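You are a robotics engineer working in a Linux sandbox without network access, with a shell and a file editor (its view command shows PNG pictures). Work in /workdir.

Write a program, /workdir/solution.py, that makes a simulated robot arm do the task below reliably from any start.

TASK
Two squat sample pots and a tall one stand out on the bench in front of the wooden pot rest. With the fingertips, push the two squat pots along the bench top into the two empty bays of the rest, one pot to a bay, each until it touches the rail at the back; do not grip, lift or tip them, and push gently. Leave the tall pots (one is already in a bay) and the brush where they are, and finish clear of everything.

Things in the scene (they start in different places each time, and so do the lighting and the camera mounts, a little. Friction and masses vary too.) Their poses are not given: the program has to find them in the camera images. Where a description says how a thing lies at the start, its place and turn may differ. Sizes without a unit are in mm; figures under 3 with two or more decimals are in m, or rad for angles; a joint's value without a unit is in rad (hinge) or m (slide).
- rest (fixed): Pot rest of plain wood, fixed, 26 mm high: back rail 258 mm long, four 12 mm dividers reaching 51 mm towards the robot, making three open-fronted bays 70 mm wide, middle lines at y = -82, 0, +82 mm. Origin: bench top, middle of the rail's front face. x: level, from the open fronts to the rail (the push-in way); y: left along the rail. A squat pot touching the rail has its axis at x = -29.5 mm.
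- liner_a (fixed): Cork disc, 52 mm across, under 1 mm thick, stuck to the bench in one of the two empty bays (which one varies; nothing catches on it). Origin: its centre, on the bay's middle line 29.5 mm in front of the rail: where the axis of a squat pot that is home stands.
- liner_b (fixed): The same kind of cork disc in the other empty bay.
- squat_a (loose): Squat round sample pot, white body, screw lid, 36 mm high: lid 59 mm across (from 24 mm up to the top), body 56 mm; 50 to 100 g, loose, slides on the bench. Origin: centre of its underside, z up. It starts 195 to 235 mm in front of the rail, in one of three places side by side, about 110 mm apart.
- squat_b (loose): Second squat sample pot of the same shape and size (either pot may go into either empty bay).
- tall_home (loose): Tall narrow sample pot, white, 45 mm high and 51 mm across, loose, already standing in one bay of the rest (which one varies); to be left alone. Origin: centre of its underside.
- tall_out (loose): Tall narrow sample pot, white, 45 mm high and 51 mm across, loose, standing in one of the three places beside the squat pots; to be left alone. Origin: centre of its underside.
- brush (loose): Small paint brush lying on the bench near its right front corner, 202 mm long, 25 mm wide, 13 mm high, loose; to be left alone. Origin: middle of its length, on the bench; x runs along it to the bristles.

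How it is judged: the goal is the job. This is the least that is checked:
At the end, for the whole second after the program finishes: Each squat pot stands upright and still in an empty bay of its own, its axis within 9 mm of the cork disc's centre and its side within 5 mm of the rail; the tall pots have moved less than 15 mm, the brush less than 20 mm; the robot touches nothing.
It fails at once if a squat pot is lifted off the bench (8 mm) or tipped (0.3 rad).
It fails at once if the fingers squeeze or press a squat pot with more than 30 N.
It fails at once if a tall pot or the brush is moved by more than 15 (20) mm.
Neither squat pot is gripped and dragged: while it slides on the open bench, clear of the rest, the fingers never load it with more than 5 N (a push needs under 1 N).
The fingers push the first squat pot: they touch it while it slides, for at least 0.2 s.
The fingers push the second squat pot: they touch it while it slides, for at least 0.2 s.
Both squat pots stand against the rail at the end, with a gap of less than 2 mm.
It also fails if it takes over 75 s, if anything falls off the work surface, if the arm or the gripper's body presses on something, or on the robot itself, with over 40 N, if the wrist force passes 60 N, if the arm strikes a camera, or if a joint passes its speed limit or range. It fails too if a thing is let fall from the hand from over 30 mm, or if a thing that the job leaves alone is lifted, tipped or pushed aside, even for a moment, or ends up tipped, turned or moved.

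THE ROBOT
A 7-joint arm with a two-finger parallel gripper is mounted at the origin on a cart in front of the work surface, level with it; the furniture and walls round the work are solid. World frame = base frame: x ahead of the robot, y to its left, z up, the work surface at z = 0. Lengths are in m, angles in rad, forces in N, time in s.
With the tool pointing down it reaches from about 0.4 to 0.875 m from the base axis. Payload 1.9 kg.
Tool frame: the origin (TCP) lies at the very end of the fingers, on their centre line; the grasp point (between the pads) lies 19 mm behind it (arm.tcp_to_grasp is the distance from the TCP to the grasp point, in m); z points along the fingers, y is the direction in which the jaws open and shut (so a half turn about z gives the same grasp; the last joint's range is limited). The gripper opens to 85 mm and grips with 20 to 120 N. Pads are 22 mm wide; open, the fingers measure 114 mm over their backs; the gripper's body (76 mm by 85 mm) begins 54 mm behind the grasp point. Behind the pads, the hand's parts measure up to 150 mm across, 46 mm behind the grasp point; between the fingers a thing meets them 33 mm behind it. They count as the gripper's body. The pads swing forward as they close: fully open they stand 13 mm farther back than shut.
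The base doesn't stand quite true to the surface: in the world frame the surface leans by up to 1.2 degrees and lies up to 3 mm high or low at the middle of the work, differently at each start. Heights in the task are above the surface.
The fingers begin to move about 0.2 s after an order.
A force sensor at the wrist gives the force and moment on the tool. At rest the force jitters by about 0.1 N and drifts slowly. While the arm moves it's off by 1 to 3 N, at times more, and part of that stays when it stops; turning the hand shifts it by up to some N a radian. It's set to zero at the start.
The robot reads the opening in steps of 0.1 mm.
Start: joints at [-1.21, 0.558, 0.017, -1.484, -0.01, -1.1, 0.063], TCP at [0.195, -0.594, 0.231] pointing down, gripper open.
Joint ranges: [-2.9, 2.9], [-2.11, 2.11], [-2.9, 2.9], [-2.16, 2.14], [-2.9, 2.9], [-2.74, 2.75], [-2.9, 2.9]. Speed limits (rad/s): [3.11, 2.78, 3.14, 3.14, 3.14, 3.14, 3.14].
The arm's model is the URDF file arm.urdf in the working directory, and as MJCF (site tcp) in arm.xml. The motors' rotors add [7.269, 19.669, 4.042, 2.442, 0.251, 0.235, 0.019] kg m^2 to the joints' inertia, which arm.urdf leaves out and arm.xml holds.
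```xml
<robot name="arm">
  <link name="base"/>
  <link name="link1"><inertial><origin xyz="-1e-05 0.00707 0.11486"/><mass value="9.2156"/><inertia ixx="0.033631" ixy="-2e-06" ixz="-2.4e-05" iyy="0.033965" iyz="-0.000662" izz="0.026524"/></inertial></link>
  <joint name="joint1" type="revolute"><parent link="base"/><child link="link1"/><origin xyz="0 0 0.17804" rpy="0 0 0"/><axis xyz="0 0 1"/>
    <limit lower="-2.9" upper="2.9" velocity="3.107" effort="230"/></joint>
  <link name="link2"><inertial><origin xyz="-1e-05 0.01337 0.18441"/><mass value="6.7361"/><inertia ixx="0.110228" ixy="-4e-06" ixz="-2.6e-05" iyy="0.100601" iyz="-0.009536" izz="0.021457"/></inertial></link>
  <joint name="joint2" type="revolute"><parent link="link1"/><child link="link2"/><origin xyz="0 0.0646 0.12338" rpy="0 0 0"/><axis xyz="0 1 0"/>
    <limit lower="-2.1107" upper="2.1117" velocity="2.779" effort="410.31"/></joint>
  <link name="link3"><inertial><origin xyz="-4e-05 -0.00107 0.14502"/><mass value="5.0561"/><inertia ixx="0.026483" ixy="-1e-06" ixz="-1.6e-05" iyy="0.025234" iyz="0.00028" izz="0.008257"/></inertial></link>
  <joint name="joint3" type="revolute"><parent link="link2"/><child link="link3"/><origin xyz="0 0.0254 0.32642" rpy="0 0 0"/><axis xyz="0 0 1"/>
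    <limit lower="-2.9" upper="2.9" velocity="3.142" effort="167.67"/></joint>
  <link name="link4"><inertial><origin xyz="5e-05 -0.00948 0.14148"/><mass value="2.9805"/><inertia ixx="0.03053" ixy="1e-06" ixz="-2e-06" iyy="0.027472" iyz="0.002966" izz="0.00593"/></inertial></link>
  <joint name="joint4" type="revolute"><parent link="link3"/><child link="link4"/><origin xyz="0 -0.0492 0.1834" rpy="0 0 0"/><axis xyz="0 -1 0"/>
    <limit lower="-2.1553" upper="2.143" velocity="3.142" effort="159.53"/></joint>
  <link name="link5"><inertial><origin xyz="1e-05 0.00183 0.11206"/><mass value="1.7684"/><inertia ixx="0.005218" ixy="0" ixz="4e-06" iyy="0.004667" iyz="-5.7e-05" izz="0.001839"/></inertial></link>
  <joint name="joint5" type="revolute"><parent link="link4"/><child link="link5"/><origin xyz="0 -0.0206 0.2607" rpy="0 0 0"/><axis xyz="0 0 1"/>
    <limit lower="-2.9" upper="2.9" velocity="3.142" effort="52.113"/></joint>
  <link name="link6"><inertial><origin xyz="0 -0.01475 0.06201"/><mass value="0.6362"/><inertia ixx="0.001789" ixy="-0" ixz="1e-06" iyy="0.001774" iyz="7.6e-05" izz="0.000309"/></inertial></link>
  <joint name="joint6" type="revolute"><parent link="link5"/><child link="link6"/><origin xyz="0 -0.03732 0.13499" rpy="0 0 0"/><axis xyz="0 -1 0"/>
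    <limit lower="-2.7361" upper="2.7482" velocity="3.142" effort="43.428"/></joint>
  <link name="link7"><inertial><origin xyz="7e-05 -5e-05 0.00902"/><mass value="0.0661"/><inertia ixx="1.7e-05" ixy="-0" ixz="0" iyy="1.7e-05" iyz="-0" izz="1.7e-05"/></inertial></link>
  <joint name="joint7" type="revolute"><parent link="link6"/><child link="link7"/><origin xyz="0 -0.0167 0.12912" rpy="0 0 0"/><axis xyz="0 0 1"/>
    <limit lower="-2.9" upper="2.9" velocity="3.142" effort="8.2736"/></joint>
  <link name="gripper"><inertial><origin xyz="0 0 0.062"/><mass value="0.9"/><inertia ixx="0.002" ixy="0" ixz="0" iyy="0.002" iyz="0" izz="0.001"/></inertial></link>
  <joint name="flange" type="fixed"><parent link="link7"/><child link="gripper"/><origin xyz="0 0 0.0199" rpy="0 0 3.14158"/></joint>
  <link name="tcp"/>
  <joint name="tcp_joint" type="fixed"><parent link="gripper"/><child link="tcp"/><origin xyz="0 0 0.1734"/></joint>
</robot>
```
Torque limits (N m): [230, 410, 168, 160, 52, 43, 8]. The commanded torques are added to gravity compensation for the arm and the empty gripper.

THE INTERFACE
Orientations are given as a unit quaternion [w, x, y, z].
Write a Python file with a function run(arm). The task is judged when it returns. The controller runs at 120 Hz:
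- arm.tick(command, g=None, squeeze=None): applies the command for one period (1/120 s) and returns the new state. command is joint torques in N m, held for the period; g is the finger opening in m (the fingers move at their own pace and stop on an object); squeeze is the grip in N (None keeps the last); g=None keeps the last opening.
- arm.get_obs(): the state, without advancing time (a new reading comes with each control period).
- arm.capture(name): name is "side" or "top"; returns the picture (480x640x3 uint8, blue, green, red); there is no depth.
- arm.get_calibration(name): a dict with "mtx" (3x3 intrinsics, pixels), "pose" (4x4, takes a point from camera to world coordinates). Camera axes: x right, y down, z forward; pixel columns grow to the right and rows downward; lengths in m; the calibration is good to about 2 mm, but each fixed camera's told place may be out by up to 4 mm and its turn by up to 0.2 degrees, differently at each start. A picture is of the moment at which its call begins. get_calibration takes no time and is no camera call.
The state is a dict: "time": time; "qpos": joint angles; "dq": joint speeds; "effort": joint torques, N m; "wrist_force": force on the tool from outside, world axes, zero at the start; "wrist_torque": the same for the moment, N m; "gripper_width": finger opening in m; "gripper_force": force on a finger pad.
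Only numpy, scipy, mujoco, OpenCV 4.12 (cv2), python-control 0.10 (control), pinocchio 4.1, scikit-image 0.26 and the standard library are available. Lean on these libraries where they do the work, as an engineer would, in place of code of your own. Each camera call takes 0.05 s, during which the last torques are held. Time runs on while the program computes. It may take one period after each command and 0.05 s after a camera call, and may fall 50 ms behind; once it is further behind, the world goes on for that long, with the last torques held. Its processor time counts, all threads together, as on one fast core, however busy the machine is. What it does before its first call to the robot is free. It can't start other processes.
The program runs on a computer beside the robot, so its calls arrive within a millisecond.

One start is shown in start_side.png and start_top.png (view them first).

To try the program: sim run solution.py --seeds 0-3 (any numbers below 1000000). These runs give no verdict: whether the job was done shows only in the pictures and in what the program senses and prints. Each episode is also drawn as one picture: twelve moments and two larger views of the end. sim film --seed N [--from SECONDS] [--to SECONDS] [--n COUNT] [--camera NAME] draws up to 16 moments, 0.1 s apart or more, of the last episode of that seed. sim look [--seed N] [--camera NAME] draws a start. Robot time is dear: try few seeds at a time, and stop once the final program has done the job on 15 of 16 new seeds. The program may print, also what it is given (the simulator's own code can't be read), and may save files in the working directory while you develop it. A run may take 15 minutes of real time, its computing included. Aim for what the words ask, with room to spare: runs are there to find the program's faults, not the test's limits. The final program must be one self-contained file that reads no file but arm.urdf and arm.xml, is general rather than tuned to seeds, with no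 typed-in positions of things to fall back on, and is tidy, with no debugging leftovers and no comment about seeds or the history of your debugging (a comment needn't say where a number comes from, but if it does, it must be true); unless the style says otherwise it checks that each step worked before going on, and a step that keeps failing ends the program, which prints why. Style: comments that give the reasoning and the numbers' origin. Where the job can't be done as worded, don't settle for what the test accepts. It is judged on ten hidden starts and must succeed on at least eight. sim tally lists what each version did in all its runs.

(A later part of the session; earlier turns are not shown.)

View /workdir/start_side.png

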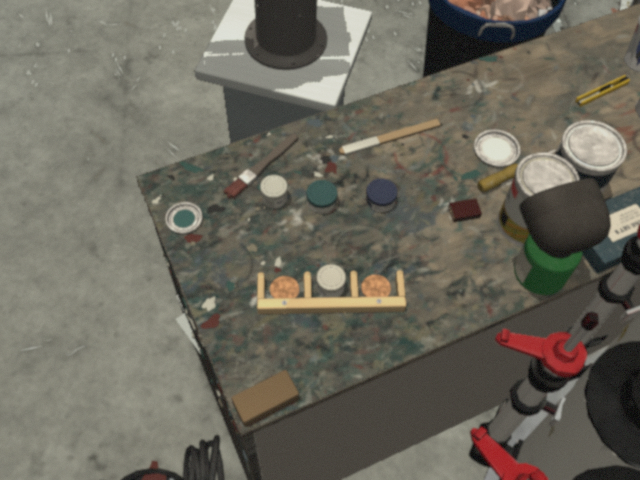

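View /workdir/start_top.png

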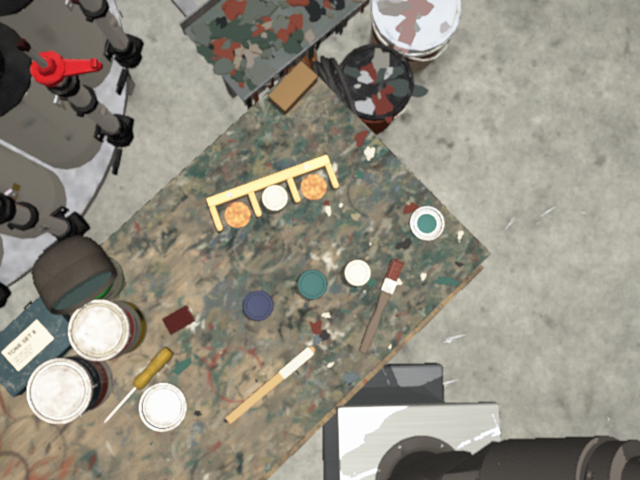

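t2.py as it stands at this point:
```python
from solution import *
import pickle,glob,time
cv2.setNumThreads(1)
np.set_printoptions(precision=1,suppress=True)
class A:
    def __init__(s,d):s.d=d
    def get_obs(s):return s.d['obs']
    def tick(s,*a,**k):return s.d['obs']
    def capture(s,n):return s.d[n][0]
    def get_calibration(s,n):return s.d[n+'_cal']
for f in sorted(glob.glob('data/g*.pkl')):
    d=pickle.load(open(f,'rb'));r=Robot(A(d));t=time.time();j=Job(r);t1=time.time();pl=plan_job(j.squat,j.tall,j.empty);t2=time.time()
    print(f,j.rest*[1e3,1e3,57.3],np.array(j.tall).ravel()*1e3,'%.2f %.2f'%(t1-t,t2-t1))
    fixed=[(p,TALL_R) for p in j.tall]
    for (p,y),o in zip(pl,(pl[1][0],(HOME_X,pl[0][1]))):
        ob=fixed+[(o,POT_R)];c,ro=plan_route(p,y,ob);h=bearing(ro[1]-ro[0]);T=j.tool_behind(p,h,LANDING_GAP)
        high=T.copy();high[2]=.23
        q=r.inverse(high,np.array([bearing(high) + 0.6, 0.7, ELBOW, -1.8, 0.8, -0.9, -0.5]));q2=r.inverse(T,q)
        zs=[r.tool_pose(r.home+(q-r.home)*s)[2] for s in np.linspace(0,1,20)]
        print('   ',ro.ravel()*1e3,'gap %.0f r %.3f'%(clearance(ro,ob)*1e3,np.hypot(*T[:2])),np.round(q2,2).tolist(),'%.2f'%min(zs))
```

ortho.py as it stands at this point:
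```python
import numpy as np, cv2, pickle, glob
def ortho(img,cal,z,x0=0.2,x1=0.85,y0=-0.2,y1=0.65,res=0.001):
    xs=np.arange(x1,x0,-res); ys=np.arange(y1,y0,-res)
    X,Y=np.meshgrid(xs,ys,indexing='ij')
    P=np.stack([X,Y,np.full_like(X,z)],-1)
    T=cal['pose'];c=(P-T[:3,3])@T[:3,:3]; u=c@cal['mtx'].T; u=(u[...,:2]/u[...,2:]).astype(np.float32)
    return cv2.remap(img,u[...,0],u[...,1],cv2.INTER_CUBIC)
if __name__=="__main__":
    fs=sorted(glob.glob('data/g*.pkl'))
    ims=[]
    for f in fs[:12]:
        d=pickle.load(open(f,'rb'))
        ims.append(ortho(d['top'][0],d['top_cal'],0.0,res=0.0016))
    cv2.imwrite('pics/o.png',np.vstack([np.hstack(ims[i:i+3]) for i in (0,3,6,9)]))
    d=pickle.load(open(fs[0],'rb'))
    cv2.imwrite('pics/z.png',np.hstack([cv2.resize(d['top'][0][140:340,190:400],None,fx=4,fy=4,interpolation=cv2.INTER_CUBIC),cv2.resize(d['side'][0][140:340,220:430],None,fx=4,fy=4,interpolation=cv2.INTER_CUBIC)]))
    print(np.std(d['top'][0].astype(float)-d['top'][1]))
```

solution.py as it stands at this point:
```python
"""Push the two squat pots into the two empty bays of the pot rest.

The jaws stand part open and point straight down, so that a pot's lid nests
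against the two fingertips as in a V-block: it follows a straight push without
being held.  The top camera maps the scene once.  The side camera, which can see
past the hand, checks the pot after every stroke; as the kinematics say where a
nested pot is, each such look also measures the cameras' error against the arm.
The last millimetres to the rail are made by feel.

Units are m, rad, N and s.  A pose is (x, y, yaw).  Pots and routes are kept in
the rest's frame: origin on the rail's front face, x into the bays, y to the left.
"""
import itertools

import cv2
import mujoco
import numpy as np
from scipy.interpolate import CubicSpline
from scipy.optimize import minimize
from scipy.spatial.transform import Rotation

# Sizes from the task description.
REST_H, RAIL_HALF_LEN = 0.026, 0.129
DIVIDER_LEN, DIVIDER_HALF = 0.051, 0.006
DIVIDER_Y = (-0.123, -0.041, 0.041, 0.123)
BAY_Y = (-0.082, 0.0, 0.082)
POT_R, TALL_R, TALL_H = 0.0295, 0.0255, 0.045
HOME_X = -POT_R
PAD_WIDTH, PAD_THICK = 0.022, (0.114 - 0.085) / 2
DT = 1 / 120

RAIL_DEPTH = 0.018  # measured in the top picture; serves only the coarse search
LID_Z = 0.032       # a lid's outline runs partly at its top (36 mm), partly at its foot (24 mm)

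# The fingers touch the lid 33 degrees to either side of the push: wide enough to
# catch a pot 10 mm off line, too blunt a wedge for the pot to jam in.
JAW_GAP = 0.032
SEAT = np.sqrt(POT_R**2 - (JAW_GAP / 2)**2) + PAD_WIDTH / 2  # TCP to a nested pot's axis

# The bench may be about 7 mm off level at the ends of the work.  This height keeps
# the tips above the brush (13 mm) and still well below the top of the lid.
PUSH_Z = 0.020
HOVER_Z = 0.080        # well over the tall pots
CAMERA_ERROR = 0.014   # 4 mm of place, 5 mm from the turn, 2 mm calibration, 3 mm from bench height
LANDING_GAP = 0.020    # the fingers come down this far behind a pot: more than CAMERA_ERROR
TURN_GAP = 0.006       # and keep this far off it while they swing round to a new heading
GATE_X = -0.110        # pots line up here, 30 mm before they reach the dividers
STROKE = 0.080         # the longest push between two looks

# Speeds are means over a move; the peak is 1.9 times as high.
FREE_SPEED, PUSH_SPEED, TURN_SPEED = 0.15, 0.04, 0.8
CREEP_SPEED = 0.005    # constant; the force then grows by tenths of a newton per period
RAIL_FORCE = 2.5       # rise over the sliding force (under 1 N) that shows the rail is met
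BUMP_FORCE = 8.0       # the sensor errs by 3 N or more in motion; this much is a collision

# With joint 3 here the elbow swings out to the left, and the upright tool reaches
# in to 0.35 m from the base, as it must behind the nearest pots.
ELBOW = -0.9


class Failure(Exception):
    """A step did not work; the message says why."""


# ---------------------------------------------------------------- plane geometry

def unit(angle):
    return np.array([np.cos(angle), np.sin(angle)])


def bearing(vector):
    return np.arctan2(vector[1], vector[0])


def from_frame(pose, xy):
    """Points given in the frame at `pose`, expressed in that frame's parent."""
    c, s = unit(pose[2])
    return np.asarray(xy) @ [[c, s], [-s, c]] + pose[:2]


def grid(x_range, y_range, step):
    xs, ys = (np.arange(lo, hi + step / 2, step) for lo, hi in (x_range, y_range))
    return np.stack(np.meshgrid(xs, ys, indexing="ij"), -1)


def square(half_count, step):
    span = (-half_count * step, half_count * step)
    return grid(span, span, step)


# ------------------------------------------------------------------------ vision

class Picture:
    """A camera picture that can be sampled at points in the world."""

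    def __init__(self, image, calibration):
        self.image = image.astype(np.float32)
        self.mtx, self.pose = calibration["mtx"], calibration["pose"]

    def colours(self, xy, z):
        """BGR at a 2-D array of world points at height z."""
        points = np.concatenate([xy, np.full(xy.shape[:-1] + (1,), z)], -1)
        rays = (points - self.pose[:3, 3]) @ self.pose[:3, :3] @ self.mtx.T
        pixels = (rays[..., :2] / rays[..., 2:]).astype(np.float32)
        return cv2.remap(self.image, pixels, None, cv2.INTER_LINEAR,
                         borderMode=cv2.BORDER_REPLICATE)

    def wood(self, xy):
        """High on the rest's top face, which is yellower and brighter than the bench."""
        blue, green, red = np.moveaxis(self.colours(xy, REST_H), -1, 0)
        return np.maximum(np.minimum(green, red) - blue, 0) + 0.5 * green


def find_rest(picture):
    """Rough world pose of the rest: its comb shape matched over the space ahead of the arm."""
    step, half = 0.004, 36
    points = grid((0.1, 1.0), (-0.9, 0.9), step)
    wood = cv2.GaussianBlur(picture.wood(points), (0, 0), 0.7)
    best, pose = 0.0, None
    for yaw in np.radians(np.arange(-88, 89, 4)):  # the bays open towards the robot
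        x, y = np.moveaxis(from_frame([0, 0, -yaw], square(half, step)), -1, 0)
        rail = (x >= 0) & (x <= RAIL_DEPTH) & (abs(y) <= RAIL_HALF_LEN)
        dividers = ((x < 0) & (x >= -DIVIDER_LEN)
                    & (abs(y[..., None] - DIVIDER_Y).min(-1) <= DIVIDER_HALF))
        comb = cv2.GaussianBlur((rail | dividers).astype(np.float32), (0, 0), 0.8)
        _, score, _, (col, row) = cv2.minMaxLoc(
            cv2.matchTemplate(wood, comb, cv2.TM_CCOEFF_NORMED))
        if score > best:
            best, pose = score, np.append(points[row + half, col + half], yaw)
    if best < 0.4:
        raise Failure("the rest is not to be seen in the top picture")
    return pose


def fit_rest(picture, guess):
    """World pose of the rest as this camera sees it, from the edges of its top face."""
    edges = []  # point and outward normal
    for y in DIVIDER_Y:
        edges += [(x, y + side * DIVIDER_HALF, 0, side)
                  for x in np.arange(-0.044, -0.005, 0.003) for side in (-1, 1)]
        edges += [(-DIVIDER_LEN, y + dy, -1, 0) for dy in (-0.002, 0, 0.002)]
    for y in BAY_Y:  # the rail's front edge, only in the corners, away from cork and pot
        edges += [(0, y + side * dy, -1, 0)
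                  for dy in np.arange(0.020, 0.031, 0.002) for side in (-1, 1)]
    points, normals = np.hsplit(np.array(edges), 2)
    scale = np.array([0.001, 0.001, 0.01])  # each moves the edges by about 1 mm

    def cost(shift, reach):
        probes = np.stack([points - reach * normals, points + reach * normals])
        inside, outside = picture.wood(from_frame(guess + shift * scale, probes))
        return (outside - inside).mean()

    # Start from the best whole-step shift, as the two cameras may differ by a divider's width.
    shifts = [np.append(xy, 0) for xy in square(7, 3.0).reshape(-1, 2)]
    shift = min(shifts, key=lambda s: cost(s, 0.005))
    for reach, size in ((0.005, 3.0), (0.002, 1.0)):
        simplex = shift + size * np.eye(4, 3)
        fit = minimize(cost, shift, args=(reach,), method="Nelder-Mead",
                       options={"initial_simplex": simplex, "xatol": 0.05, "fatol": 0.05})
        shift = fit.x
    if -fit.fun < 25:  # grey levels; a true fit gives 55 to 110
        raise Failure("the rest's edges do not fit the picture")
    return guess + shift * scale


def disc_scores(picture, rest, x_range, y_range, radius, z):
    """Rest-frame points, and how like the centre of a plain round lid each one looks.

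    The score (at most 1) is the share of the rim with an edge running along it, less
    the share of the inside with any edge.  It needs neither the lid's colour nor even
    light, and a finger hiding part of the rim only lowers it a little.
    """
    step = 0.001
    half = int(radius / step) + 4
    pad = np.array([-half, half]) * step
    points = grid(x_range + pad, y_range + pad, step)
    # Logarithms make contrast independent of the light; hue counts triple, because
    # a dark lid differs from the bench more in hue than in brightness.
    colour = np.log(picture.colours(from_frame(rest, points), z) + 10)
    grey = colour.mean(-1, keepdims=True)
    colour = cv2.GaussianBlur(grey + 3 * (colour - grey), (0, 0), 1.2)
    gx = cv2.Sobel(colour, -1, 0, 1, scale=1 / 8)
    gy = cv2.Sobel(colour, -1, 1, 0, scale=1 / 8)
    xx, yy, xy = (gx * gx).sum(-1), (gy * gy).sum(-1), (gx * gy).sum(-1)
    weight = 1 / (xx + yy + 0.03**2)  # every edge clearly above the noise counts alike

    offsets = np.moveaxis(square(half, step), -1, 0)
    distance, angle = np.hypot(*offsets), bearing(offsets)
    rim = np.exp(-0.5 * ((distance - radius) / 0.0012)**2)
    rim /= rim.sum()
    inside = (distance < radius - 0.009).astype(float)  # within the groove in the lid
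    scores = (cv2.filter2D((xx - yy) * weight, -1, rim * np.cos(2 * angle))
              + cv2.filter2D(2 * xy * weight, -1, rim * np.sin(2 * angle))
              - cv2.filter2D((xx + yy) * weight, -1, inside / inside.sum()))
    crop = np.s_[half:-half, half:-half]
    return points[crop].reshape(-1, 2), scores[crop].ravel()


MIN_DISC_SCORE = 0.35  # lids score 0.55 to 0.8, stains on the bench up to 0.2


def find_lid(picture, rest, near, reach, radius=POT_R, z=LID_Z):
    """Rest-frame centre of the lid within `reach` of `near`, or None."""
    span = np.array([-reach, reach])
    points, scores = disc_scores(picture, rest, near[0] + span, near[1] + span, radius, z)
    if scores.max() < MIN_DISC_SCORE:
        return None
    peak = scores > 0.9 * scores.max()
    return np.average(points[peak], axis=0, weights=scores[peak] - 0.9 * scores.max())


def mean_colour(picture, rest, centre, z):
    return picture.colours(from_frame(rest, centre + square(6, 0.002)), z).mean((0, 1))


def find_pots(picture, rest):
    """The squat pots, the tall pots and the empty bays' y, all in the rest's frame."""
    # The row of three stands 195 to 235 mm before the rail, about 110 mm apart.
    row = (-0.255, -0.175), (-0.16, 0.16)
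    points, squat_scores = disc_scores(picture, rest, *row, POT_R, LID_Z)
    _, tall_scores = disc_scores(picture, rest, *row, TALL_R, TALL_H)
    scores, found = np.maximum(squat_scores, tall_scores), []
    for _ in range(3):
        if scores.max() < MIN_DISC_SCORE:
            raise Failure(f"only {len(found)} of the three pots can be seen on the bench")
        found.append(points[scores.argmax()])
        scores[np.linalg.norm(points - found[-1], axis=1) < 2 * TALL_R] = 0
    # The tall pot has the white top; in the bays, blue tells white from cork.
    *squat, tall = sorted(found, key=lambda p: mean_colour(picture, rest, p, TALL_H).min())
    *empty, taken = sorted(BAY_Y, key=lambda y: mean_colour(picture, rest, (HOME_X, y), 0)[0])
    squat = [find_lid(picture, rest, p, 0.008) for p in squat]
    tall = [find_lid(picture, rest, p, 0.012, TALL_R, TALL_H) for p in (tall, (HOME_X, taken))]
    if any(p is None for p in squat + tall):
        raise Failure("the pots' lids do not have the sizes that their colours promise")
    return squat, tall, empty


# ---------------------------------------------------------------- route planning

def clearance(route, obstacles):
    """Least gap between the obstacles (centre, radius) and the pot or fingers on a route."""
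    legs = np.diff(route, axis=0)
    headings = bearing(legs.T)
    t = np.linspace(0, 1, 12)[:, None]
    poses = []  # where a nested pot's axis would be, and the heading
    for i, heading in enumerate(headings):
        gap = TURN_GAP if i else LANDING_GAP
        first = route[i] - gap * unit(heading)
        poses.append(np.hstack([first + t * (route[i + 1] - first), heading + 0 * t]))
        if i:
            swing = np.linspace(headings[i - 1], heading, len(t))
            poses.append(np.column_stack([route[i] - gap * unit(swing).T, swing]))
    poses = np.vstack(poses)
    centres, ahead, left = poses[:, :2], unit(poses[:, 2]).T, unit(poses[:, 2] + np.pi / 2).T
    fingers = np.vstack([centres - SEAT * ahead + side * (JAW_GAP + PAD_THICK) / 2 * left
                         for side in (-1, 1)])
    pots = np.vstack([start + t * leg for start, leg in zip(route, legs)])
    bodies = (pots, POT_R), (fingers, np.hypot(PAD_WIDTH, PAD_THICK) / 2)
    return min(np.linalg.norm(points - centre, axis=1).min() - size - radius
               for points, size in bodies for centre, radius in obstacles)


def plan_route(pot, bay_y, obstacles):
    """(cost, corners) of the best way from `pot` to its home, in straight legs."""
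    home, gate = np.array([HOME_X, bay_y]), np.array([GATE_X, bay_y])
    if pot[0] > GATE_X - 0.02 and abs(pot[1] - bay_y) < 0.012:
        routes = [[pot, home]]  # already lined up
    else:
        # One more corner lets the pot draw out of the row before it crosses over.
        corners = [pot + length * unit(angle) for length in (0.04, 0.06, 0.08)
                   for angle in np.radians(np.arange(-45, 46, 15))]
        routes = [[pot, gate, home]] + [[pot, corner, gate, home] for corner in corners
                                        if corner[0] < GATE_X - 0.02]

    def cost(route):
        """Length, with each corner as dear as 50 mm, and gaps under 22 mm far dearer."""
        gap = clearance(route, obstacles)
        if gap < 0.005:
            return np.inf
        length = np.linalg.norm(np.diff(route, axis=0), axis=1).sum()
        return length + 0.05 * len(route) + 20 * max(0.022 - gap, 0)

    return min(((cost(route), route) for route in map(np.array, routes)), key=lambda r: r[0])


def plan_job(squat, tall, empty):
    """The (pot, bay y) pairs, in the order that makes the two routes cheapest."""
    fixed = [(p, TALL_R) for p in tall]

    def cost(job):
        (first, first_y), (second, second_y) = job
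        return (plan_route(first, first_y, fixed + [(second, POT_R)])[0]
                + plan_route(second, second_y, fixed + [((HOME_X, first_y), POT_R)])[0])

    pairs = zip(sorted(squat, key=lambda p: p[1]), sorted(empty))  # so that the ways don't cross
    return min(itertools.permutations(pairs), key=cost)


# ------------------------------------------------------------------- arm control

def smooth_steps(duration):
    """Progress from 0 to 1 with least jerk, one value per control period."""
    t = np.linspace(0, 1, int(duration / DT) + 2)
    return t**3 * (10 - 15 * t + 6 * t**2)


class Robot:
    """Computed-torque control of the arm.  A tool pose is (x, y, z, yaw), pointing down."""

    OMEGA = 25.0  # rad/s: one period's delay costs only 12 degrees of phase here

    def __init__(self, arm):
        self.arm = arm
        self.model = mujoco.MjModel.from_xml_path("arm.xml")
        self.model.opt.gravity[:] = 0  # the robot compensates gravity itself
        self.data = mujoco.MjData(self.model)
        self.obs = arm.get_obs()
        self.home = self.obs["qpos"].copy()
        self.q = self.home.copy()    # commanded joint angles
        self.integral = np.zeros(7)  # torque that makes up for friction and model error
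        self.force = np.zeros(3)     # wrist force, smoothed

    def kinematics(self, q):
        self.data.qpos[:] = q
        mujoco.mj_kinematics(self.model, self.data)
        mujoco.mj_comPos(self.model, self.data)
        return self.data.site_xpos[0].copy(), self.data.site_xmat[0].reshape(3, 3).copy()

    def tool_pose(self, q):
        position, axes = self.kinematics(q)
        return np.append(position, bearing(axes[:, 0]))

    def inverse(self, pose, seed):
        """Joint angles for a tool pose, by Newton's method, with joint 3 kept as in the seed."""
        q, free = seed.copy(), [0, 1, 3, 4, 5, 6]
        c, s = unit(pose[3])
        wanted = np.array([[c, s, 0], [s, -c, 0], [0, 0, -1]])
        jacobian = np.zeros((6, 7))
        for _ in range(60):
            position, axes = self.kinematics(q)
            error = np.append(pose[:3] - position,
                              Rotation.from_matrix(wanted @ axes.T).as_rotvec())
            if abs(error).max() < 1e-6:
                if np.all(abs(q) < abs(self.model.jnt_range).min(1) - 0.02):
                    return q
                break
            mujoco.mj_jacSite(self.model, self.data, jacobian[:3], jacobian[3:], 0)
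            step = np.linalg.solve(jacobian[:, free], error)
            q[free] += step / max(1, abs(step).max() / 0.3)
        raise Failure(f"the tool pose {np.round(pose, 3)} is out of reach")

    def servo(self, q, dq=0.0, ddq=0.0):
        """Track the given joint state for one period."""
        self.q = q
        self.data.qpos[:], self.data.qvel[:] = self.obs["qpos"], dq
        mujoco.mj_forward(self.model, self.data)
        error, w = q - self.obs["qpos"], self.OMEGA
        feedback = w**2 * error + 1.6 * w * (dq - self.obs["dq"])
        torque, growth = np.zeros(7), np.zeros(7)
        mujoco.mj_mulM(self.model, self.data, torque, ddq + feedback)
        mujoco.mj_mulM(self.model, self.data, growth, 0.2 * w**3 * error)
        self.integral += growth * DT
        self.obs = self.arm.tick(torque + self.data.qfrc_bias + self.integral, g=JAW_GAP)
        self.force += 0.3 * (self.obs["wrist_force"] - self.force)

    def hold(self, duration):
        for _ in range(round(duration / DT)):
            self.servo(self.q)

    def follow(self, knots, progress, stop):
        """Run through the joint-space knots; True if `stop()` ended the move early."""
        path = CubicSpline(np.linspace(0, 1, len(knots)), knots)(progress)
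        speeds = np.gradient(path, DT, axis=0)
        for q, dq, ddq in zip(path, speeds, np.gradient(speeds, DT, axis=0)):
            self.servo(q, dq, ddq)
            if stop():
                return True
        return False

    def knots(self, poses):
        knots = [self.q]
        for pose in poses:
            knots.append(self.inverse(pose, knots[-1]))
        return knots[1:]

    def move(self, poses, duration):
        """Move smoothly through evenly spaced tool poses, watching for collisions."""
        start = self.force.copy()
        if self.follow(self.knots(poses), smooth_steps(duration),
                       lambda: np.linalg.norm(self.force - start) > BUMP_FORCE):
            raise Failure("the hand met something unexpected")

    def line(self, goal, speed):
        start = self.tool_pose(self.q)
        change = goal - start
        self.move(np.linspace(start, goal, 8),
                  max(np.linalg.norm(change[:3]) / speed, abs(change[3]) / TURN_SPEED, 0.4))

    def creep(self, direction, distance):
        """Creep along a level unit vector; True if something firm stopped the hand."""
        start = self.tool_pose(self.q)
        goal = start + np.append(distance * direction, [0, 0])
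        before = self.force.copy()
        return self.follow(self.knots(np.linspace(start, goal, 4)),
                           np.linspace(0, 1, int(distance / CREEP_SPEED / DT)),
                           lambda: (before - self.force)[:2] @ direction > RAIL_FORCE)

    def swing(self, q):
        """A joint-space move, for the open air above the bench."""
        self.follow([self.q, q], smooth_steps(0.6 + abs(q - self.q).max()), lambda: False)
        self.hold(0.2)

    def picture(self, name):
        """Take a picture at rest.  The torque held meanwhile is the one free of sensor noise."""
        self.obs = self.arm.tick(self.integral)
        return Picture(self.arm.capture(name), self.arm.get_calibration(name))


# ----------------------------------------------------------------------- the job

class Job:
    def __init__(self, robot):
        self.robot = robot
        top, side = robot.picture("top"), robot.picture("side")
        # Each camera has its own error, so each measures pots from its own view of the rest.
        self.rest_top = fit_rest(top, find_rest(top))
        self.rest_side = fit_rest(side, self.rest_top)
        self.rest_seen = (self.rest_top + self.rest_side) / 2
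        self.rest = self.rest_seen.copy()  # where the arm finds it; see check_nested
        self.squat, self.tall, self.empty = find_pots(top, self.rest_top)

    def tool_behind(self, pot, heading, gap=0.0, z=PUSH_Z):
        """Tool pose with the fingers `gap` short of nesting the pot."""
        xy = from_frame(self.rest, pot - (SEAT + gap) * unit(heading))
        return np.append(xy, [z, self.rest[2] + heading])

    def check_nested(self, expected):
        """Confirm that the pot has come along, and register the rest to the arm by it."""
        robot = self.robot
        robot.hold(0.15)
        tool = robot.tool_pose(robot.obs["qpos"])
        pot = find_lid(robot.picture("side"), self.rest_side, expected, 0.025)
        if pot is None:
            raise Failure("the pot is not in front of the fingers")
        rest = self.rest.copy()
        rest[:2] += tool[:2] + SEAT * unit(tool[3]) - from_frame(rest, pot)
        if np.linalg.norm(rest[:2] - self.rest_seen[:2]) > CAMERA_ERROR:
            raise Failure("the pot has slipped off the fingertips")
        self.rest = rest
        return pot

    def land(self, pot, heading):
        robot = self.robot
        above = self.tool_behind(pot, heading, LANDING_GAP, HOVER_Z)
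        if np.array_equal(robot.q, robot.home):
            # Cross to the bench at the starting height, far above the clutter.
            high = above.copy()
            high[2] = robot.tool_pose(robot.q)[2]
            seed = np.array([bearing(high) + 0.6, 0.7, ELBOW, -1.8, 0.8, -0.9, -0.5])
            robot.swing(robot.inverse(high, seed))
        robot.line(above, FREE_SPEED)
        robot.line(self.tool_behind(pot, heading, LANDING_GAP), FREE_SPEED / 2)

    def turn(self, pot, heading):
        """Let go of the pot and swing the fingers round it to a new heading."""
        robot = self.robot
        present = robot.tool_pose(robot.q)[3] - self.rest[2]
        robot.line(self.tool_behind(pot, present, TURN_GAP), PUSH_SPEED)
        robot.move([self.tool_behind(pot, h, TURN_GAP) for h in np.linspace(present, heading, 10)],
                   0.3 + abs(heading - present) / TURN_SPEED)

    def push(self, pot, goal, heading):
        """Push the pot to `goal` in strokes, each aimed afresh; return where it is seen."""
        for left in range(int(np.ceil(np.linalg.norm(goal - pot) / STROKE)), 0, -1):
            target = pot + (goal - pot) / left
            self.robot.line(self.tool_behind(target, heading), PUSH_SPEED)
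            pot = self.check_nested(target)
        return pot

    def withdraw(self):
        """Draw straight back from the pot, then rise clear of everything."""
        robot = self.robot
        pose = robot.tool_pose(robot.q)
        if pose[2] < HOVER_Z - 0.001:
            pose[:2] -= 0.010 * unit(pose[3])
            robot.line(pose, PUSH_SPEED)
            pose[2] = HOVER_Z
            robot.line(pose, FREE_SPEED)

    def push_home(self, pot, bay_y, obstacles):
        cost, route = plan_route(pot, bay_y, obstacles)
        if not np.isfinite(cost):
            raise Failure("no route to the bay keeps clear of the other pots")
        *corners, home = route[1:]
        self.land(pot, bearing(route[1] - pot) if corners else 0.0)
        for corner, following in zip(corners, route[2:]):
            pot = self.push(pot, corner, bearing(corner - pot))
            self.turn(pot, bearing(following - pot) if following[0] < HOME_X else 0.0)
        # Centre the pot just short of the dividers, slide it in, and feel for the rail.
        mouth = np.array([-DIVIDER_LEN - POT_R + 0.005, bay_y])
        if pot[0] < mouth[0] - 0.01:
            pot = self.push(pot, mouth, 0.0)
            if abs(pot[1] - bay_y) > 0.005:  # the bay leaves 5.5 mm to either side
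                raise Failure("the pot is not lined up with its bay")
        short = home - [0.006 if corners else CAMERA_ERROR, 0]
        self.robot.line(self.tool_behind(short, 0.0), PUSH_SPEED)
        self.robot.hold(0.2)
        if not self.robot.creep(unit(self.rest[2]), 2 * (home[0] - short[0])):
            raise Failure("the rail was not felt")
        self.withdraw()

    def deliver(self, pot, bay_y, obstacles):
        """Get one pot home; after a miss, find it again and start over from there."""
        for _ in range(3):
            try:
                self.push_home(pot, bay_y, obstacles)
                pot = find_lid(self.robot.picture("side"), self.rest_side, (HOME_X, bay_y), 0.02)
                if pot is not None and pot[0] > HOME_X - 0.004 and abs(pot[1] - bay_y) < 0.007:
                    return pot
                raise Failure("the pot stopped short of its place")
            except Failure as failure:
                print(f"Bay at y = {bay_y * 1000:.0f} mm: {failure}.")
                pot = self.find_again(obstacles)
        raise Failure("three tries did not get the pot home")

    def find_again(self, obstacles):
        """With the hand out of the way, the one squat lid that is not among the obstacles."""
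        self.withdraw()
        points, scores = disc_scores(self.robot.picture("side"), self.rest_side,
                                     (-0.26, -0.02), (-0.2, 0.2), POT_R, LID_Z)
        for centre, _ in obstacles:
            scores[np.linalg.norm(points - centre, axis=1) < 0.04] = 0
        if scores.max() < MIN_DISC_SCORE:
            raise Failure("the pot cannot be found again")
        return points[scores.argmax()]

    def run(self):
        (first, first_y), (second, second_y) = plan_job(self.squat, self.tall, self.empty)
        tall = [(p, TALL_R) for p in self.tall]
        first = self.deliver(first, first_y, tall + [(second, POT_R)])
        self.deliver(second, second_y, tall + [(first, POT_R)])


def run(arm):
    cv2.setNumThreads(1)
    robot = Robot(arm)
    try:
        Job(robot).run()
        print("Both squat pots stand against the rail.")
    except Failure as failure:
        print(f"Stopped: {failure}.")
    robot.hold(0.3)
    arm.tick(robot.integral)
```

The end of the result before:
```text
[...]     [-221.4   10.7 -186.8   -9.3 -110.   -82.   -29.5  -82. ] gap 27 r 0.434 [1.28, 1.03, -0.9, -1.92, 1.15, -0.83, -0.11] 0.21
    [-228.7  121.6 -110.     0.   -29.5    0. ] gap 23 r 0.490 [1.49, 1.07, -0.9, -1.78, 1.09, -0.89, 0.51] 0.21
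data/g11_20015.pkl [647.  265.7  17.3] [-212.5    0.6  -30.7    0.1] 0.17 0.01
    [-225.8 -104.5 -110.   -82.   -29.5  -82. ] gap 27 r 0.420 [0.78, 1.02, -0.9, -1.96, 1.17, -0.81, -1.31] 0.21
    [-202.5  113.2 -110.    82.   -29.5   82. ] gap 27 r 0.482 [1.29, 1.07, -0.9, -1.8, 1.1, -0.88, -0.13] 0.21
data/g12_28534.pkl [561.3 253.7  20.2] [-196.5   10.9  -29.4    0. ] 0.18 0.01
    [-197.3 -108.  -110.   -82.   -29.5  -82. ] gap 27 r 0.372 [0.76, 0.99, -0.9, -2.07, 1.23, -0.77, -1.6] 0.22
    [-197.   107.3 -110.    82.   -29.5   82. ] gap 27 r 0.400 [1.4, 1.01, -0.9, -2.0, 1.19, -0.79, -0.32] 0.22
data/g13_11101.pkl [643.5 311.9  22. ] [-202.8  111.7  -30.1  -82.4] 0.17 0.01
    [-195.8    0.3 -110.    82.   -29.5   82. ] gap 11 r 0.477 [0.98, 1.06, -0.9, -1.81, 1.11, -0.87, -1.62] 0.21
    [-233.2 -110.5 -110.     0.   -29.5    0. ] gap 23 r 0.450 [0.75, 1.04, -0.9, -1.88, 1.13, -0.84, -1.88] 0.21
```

```bash
cd /workdir; python3 - <<'E'
s=open('solution.py').read()
s=s.replace('''GATE_X = -0.110        # pots line up here, 30 mm before they reach the dividers
''','''GATE_X = (-0.110, -0.100, -0.090)  # where a pot may line up with its bay, clear of the dividers
MOUTH_X = -0.070       # last look: a pot here clears the dividers even if 12 mm off line
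''')
a=s.index('    home, gate = np.array([HOME_X');b=s.index('    def cost(route):')
s=s[:a]+'''    home = np.array([HOME_X, bay_y])
    if pot[0] > GATE_X[0] - 0.02 and abs(pot[1] - bay_y) < 0.012:
        routes = [[pot, home]]  # already lined up
    else:
        # One more corner lets the pot draw out of the row before it crosses over.
        corners = [pot + length * unit(angle) for length in (0.045, 0.065, 0.085)
                   for angle in np.radians(np.arange(-45, 46, 15))]
        routes = [[pot, (x, bay_y), home] for x in GATE_X]
        routes += [[pot, corner, (x, bay_y), home] for x in GATE_X for corner in corners
                   if corner[0] < x - 0.025]
    dividers = [((DIVIDER_HALF - DIVIDER_LEN, y), DIVIDER_HALF) for y in DIVIDER_Y]

'''+s[b:]
s=s.replace('''        gap = clearance(route, obstacles)
        if gap < 0.005:
            return np.inf
        length = np.linalg.norm(np.diff(route, axis=0), axis=1).sum()
        return length + 0.05 * len(route) + 20 * max(0.022 - gap, 0)
''','''        gap = clearance(route, obstacles)
        if len(route) > 2:  # the last leg runs between the dividers on purpose
            gap = min(gap, clearance(route[:-1], dividers))
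        if gap < 0.005:
            return np.inf
        length = np.linalg.norm(np.diff(route, axis=0), axis=1).sum()
        return length + 0.05 * len(route) + 20 * max(0.022 - gap, 0)
''')
s=s.replace('''        mouth = np.array([-DIVIDER_LEN - POT_R + 0.005, bay_y])
        if pot[0] < mouth[0] - 0.01:
            pot = self.push(pot, mouth, 0.0)
''','''        if pot[0] < MOUTH_X - 0.01:
            pot = self.push(pot, np.array([MOUTH_X, bay_y]), 0.0)
''')
open('solution.py','w').write(s)
E
python3 t2.py | cut -c1-120; cat solution.py hooks.py > dev.py; sim run dev.py --seeds 1-2
```

```text
data/g00_97523.pkl [546.6 413.2  36.1] [-214.3   10.9  -29.7   -0.3] 0.19 0.07
    [-212.  -117.4  -90.   -82.   -29.5  -82. ] gap 27 r 0.437 [0.95, 1.03, -0.9, -1.91, 1.15, -0.83, -1.52] 0.21
    [-225.9  107.1  -90.    82.   -29.5   82. ] gap 27 r 0.424 [1.54, 1.02, -0.9, -1.94, 1.16, -0.82, -0.49] 0.21
data/g01_27643.pkl [578.3 315.6  17.1] [-220.5 -100.5  -30.4  -82.1] 0.18 0.07
    [-230.3    3.   -90.     0.   -29.5    0. ] gap 27 r 0.384 [1.28, 1.0, -0.9, -2.04, 1.21, -0.78, -0.68] 0.22
    [-214.   107.3  -90.    82.   -29.5   82. ] gap 23 r 0.452 [1.48, 1.04, -0.9, -1.87, 1.13, -0.85, -0.14] 0.21
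data/g02_7726.pkl [636.6 331.2  28.6] [-197.1   -4.1  -30.8   82.2] 0.18 0.06
    [-213.  -112.1  -90.   -82.   -29.5  -82. ] gap 39 r 0.471 [0.78, 1.06, -0.9, -1.82, 1.11, -0.87, -1.43] 0.21
    [-209.7  117.2 -170.7   94.7  -90.     0.   -29.5    0. ] gap 21 r 0.478 [1.35, 1.06, -0.9, -1.81, 1.11, -0.87, -0.0
data/g03_24628.pkl [657.1 257.1  18.7] [-215.3    8.9  -30.6   81.7] 0.17 0.06
    [-198.5 -114.4  -90.   -82.   -29.5  -82. ] gap 61 r 0.463 [0.7, 1.05, -0.9, -1.84, 1.12, -0.86, -1.41] 0.21
    [-208.6  109.  -169.6   86.5  -90.     0.   -29.5    0. ] gap 23 r 0.479 [1.27, 1.07, -0.9, -1.81, 1.1, -0.87, 0.01]
data/g04_34188.pkl [625.1 237.4  18.2] [-195.9    4.3  -29.5   -0.4] 0.17 0.07
    [-214.5 -112.2  -90.   -82.   -29.5  -82. ] gap 27 r 0.411 [0.69, 1.01, -0.9, -1.98, 1.18, -0.8, -1.48] 0.21
    [-196.4  104.3  -90.    82.   -29.5   82. ] gap 27 r 0.442 [1.25, 1.04, -0.9, -1.9, 1.14, -0.84, -0.4] 0.21
data/g05_34297.pkl [639.6 260.4  22.6] [-199.3 -119.4  -29.4  -81.8] 0.17 0.06
    [-223.1    9.3  -90.     0.   -29.5    0. ] gap 27 r 0.412 [1.02, 1.02, -0.9, -1.97, 1.18, -0.81, -0.92] 0.21
    [-214.2  116.4  -90.    82.   -29.5   82. ] gap 23 r 0.441 [1.28, 1.04, -0.9, -1.9, 1.14, -0.83, -0.39] 0.21
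data/g06_92491.pkl [608.  277.7  24.4] [-230.9   -7.6  -30.2   82. ] 0.18 0.07
    [-213.9 -122.5  -90.   -82.   -29.5  -82. ] gap 53 r 0.425 [0.7, 1.02, -0.9, -1.94, 1.16, -0.82, -1.63] 0.21
    [-227.9  121.5  -90.     0.   -29.5    0. ] gap 23 r 0.429 [1.41, 1.03, -0.9, -1.93, 1.16, -0.82, 0.13] 0.21
data/g07_46436.pkl [596.8 232.4  21.5] [-211.6  -11.8  -30.2   81.7] 0.17 0.06
    [-216.3 -101.3  -90.   -82.   -29.5  -82. ] gap 26 r 0.386 [0.7, 1.0, -0.9, -2.04, 1.21, -0.78, -1.51] 0.22
    [-210.8  124.   -90.     0.   -29.5    0. ] gap 23 r 0.423 [1.37, 1.02, -0.9, -1.95, 1.16, -0.82, 0.21] 0.21
data/g08_62564.pkl [559.3 317.2  32.8] [-197.4 -107.2  -29.6  -81.7] 0.18 0.06
    [-203.    11.9  -90.     0.   -29.5    0. ] gap 27 r 0.384 [1.14, 1.0, -0.9, -2.04, 1.21, -0.78, -1.01] 0.22
    [-206.   107.4  -90.    82.   -29.5   82. ] gap 23 r 0.390 [1.4, 1.0, -0.9, -2.03, 1.2, -0.78, -0.62] 0.22
data/g09_44595.pkl [577.7 332.   32.8] [-226.7 -115.1  -29.9   81.6] 0.17 0.06
    [-228.7   -4.6  -90.   -82.   -29.5  -82. ] gap 34 r 0.388 [1.16, 1.0, -0.9, -2.03, 1.21, -0.78, -0.58] 0.22
    [-211.   114.9  -90.     0.   -29.5    0. ] gap 23 r 0.431 [1.46, 1.03, -0.9, -1.93, 1.15, -0.82, 0.07] 0.21
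data/g10_87107.pkl [605.3 326.4  19.8] [-223.1 -111.3  -29.6   81.3] 0.17 0.07
    [-221.4   10.7  -90.   -82.   -29.5  -82. ] gap 22 r 0.438 [1.28, 1.03, -0.9, -1.91, 1.15, -0.83, -0.0] 0.21
    [-228.7  121.6  -90.     0.   -29.5    0. ] gap 23 r 0.486 [1.49, 1.07, -0.9, -1.79, 1.1, -0.88, 0.42] 0.21
data/g11_20015.pkl [647.  265.7  17.3] [-212.5    0.6  -30.7    0.1] 0.17 0.06
    [-225.8 -104.5  -90.   -82.   -29.5  -82. ] gap 27 r 0.419 [0.78, 1.02, -0.9, -1.96, 1.17, -0.81, -1.28] 0.21
    [-202.5  113.2  -90.    82.   -29.5   82. ] gap 27 r 0.480 [1.28, 1.07, -0.9, -1.8, 1.1, -0.88, -0.2] 0.21
data/g12_28534.pkl [561.3 253.7  20.2] [-196.5   10.9  -29.4    0. ] 0.17 0.05
    [-197.3 -108.   -90.   -82.   -29.5  -82. ] gap 27 r 0.371 [0.77, 0.99, -0.9, -2.07, 1.23, -0.77, -1.55] 0.22
    [-197.   107.3  -90.    82.   -29.5   82. ] gap 27 r 0.399 [1.39, 1.01, -0.9, -2.01, 1.19, -0.79, -0.38] 0.22
data/g13_11101.pkl [643.5 311.9  22. ] [-202.8  111.7  -30.1  -82.4] 0.17 0.06
    [-195.8    0.3 -152.3   12.   -90.    82.   -29.5   82. ] gap 30 r 0.465 [1.04, 1.05, -0.9, -1.84, 1.12, -0.86, -1.0
    [-233.2 -110.5  -90.     0.   -29.5    0. ] gap 23 r 0.447 [0.76, 1.04, -0.9, -1.89, 1.14, -0.84, -1.81] 0.21
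seed 1: ran (29.31 s, 0.37 s of it while the program computed)
  peaks (forces smoothed over 0.04 s; joint_speed as a share of its limit): {'wrist_N': 3.09, 'joint_speed': 0.48}
  printed:
      7.6 check_nested [-151.   -99.7] -> [-152.   -96.9] reg [ 2.6 -1.7]
      9.4 check_nested [-90. -82.] -> [-89.1 -82.3] reg [ 1.7 -1.8]
     11.4 check_nested [-70. -82.] -> [-66.5 -82.1] reg [-0.4 -1.4]
     14.9 deliver [-212.  -117.5] -> [-30.8 -81.3] reg [-0.4 -1.4]
     20.1 check_nested [-158.    94.4] -> [-158.5   95.8] reg [ 1.  -2.2]
     22.0 check_nested [-90.  82.] -> [-89.3  81.5] reg [ 0.1 -2.1]
     23.9 check_nested [-70.  82.] -> [-67.4  83.6] reg [-1.5 -3.3]
     27.6 deliver [-226.   106.9] -> [-30.8  82.1] reg [-1.5 -3.3]
    Both squat pots stand against the rail.
seed 2: ran (36.46 s, 0.26 s of it while the program computed)
  peaks (forces smoothed over 0.04 s; joint_speed as a share of its limit): {'wrist_N': 3.3, 'joint_speed': 0.59}
  printed:
      7.1 check_nested [-144.2  -98.3] -> [-137.3  -96.6] reg [-5.9 -3.9]
      8.6 check_nested [-90. -82.] -> [-90.5 -82.4] reg [-5.6 -3.1]
     10.5 check_nested [-70. -82.] -> [-67.8 -80.9] reg [-6.1 -2.3]
     14.0 deliver [-198.4 -114.5] -> [-30.1 -82. ] reg [-6.1 -2.3]
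     18.6 check_nested [-169.6   86.4] -> [-168.4   87.4] reg [-6.9 -3.5]
    Bay at y = 0 mm: the pot is not in front of the fingers.
    Bay at y = 0 mm: the pot is not in front of the fingers.
     29.9 check_nested [-70.   0.] -> [-70.5   1.7] reg [-5.6 -5.1]
     34.8 deliver [-208.6  108.9] -> [-30.  -2.] reg [-5.6 -5.1]
    Both squat pots stand against the rail.
seed 1 drawn, picture: /workdir/pics/film_16_1.png
seed 2 drawn, picture: /workdir/pics/film_16_2.png
2 run
```

View /workdir/pics/film_16_2.png

```bash
cd /workdir; python3 -c "import matplotlib; print(matplotlib.__version__)"; cat > looks.py <<'E'
from solution import *
import pickle,sys
ims=[]
for f in sys.argv[1:]:
    d=pickle.load(open(f,'rb'));j=d['job']
    for n,t,im,cal in d['P']:
        if n!='side':continue
        p=Picture(im,cal);g=grid((-0.25,0.03),(-0.16,0.16),0.001)
        o=np.clip(p.colours(from_frame(j['rest_side'],g),LID_Z)*1.5,0,255).astype(np.uint8).copy()
        pts,sc=disc_scores(p,j['rest_side'],(-0.25,0.0),(-0.15,0.15),POT_R,LID_Z)
        for k in range(4):
            i=sc.argmax();c=(int((pts[i][1]+.16)*1e3),int((pts[i][0]+.25)*1e3));cv2.putText(o,'%.2f'%sc[i],(c[0]-18,c[1]+4),0,.45,(0,0,255));sc[np.linalg.norm(pts-pts[i],axis=1)<.04]=-1
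        cv2.putText(o,'%.1f'%t,(2,14),0,.5,(255,255,255));ims.append(o)
while len(ims)%5:ims.append(0*ims[0])
cv2.imwrite('pics/o.png',np.vstack([np.hstack(ims[i:i+5]) for i in range(0,len(ims),5)]))
E
python3 looks.py logs/*
```

View /workdir/pics/o.png

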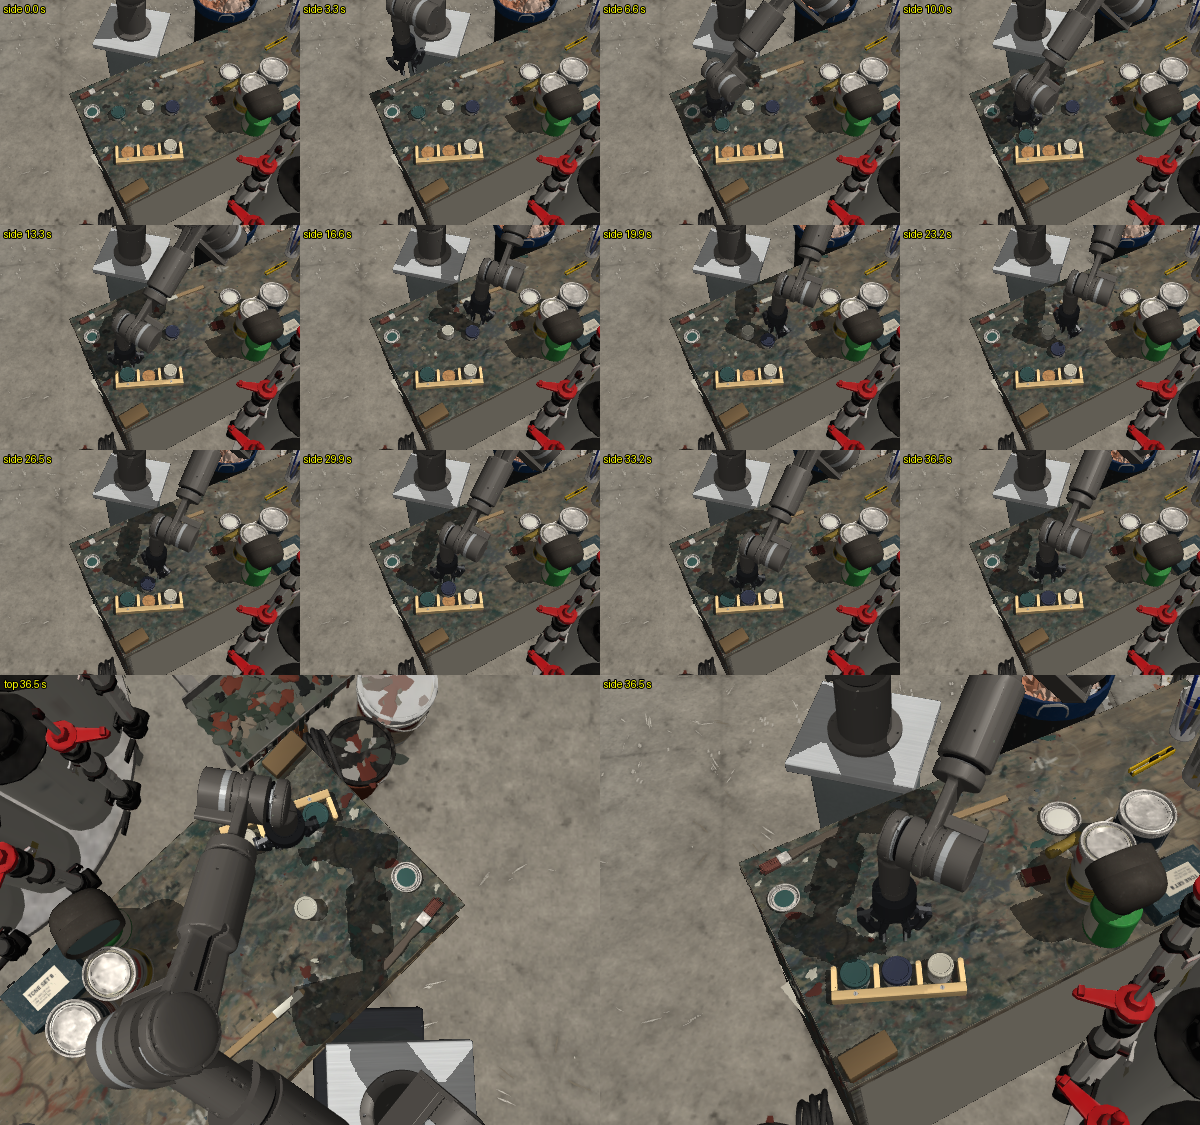

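```text
3.11.2
```

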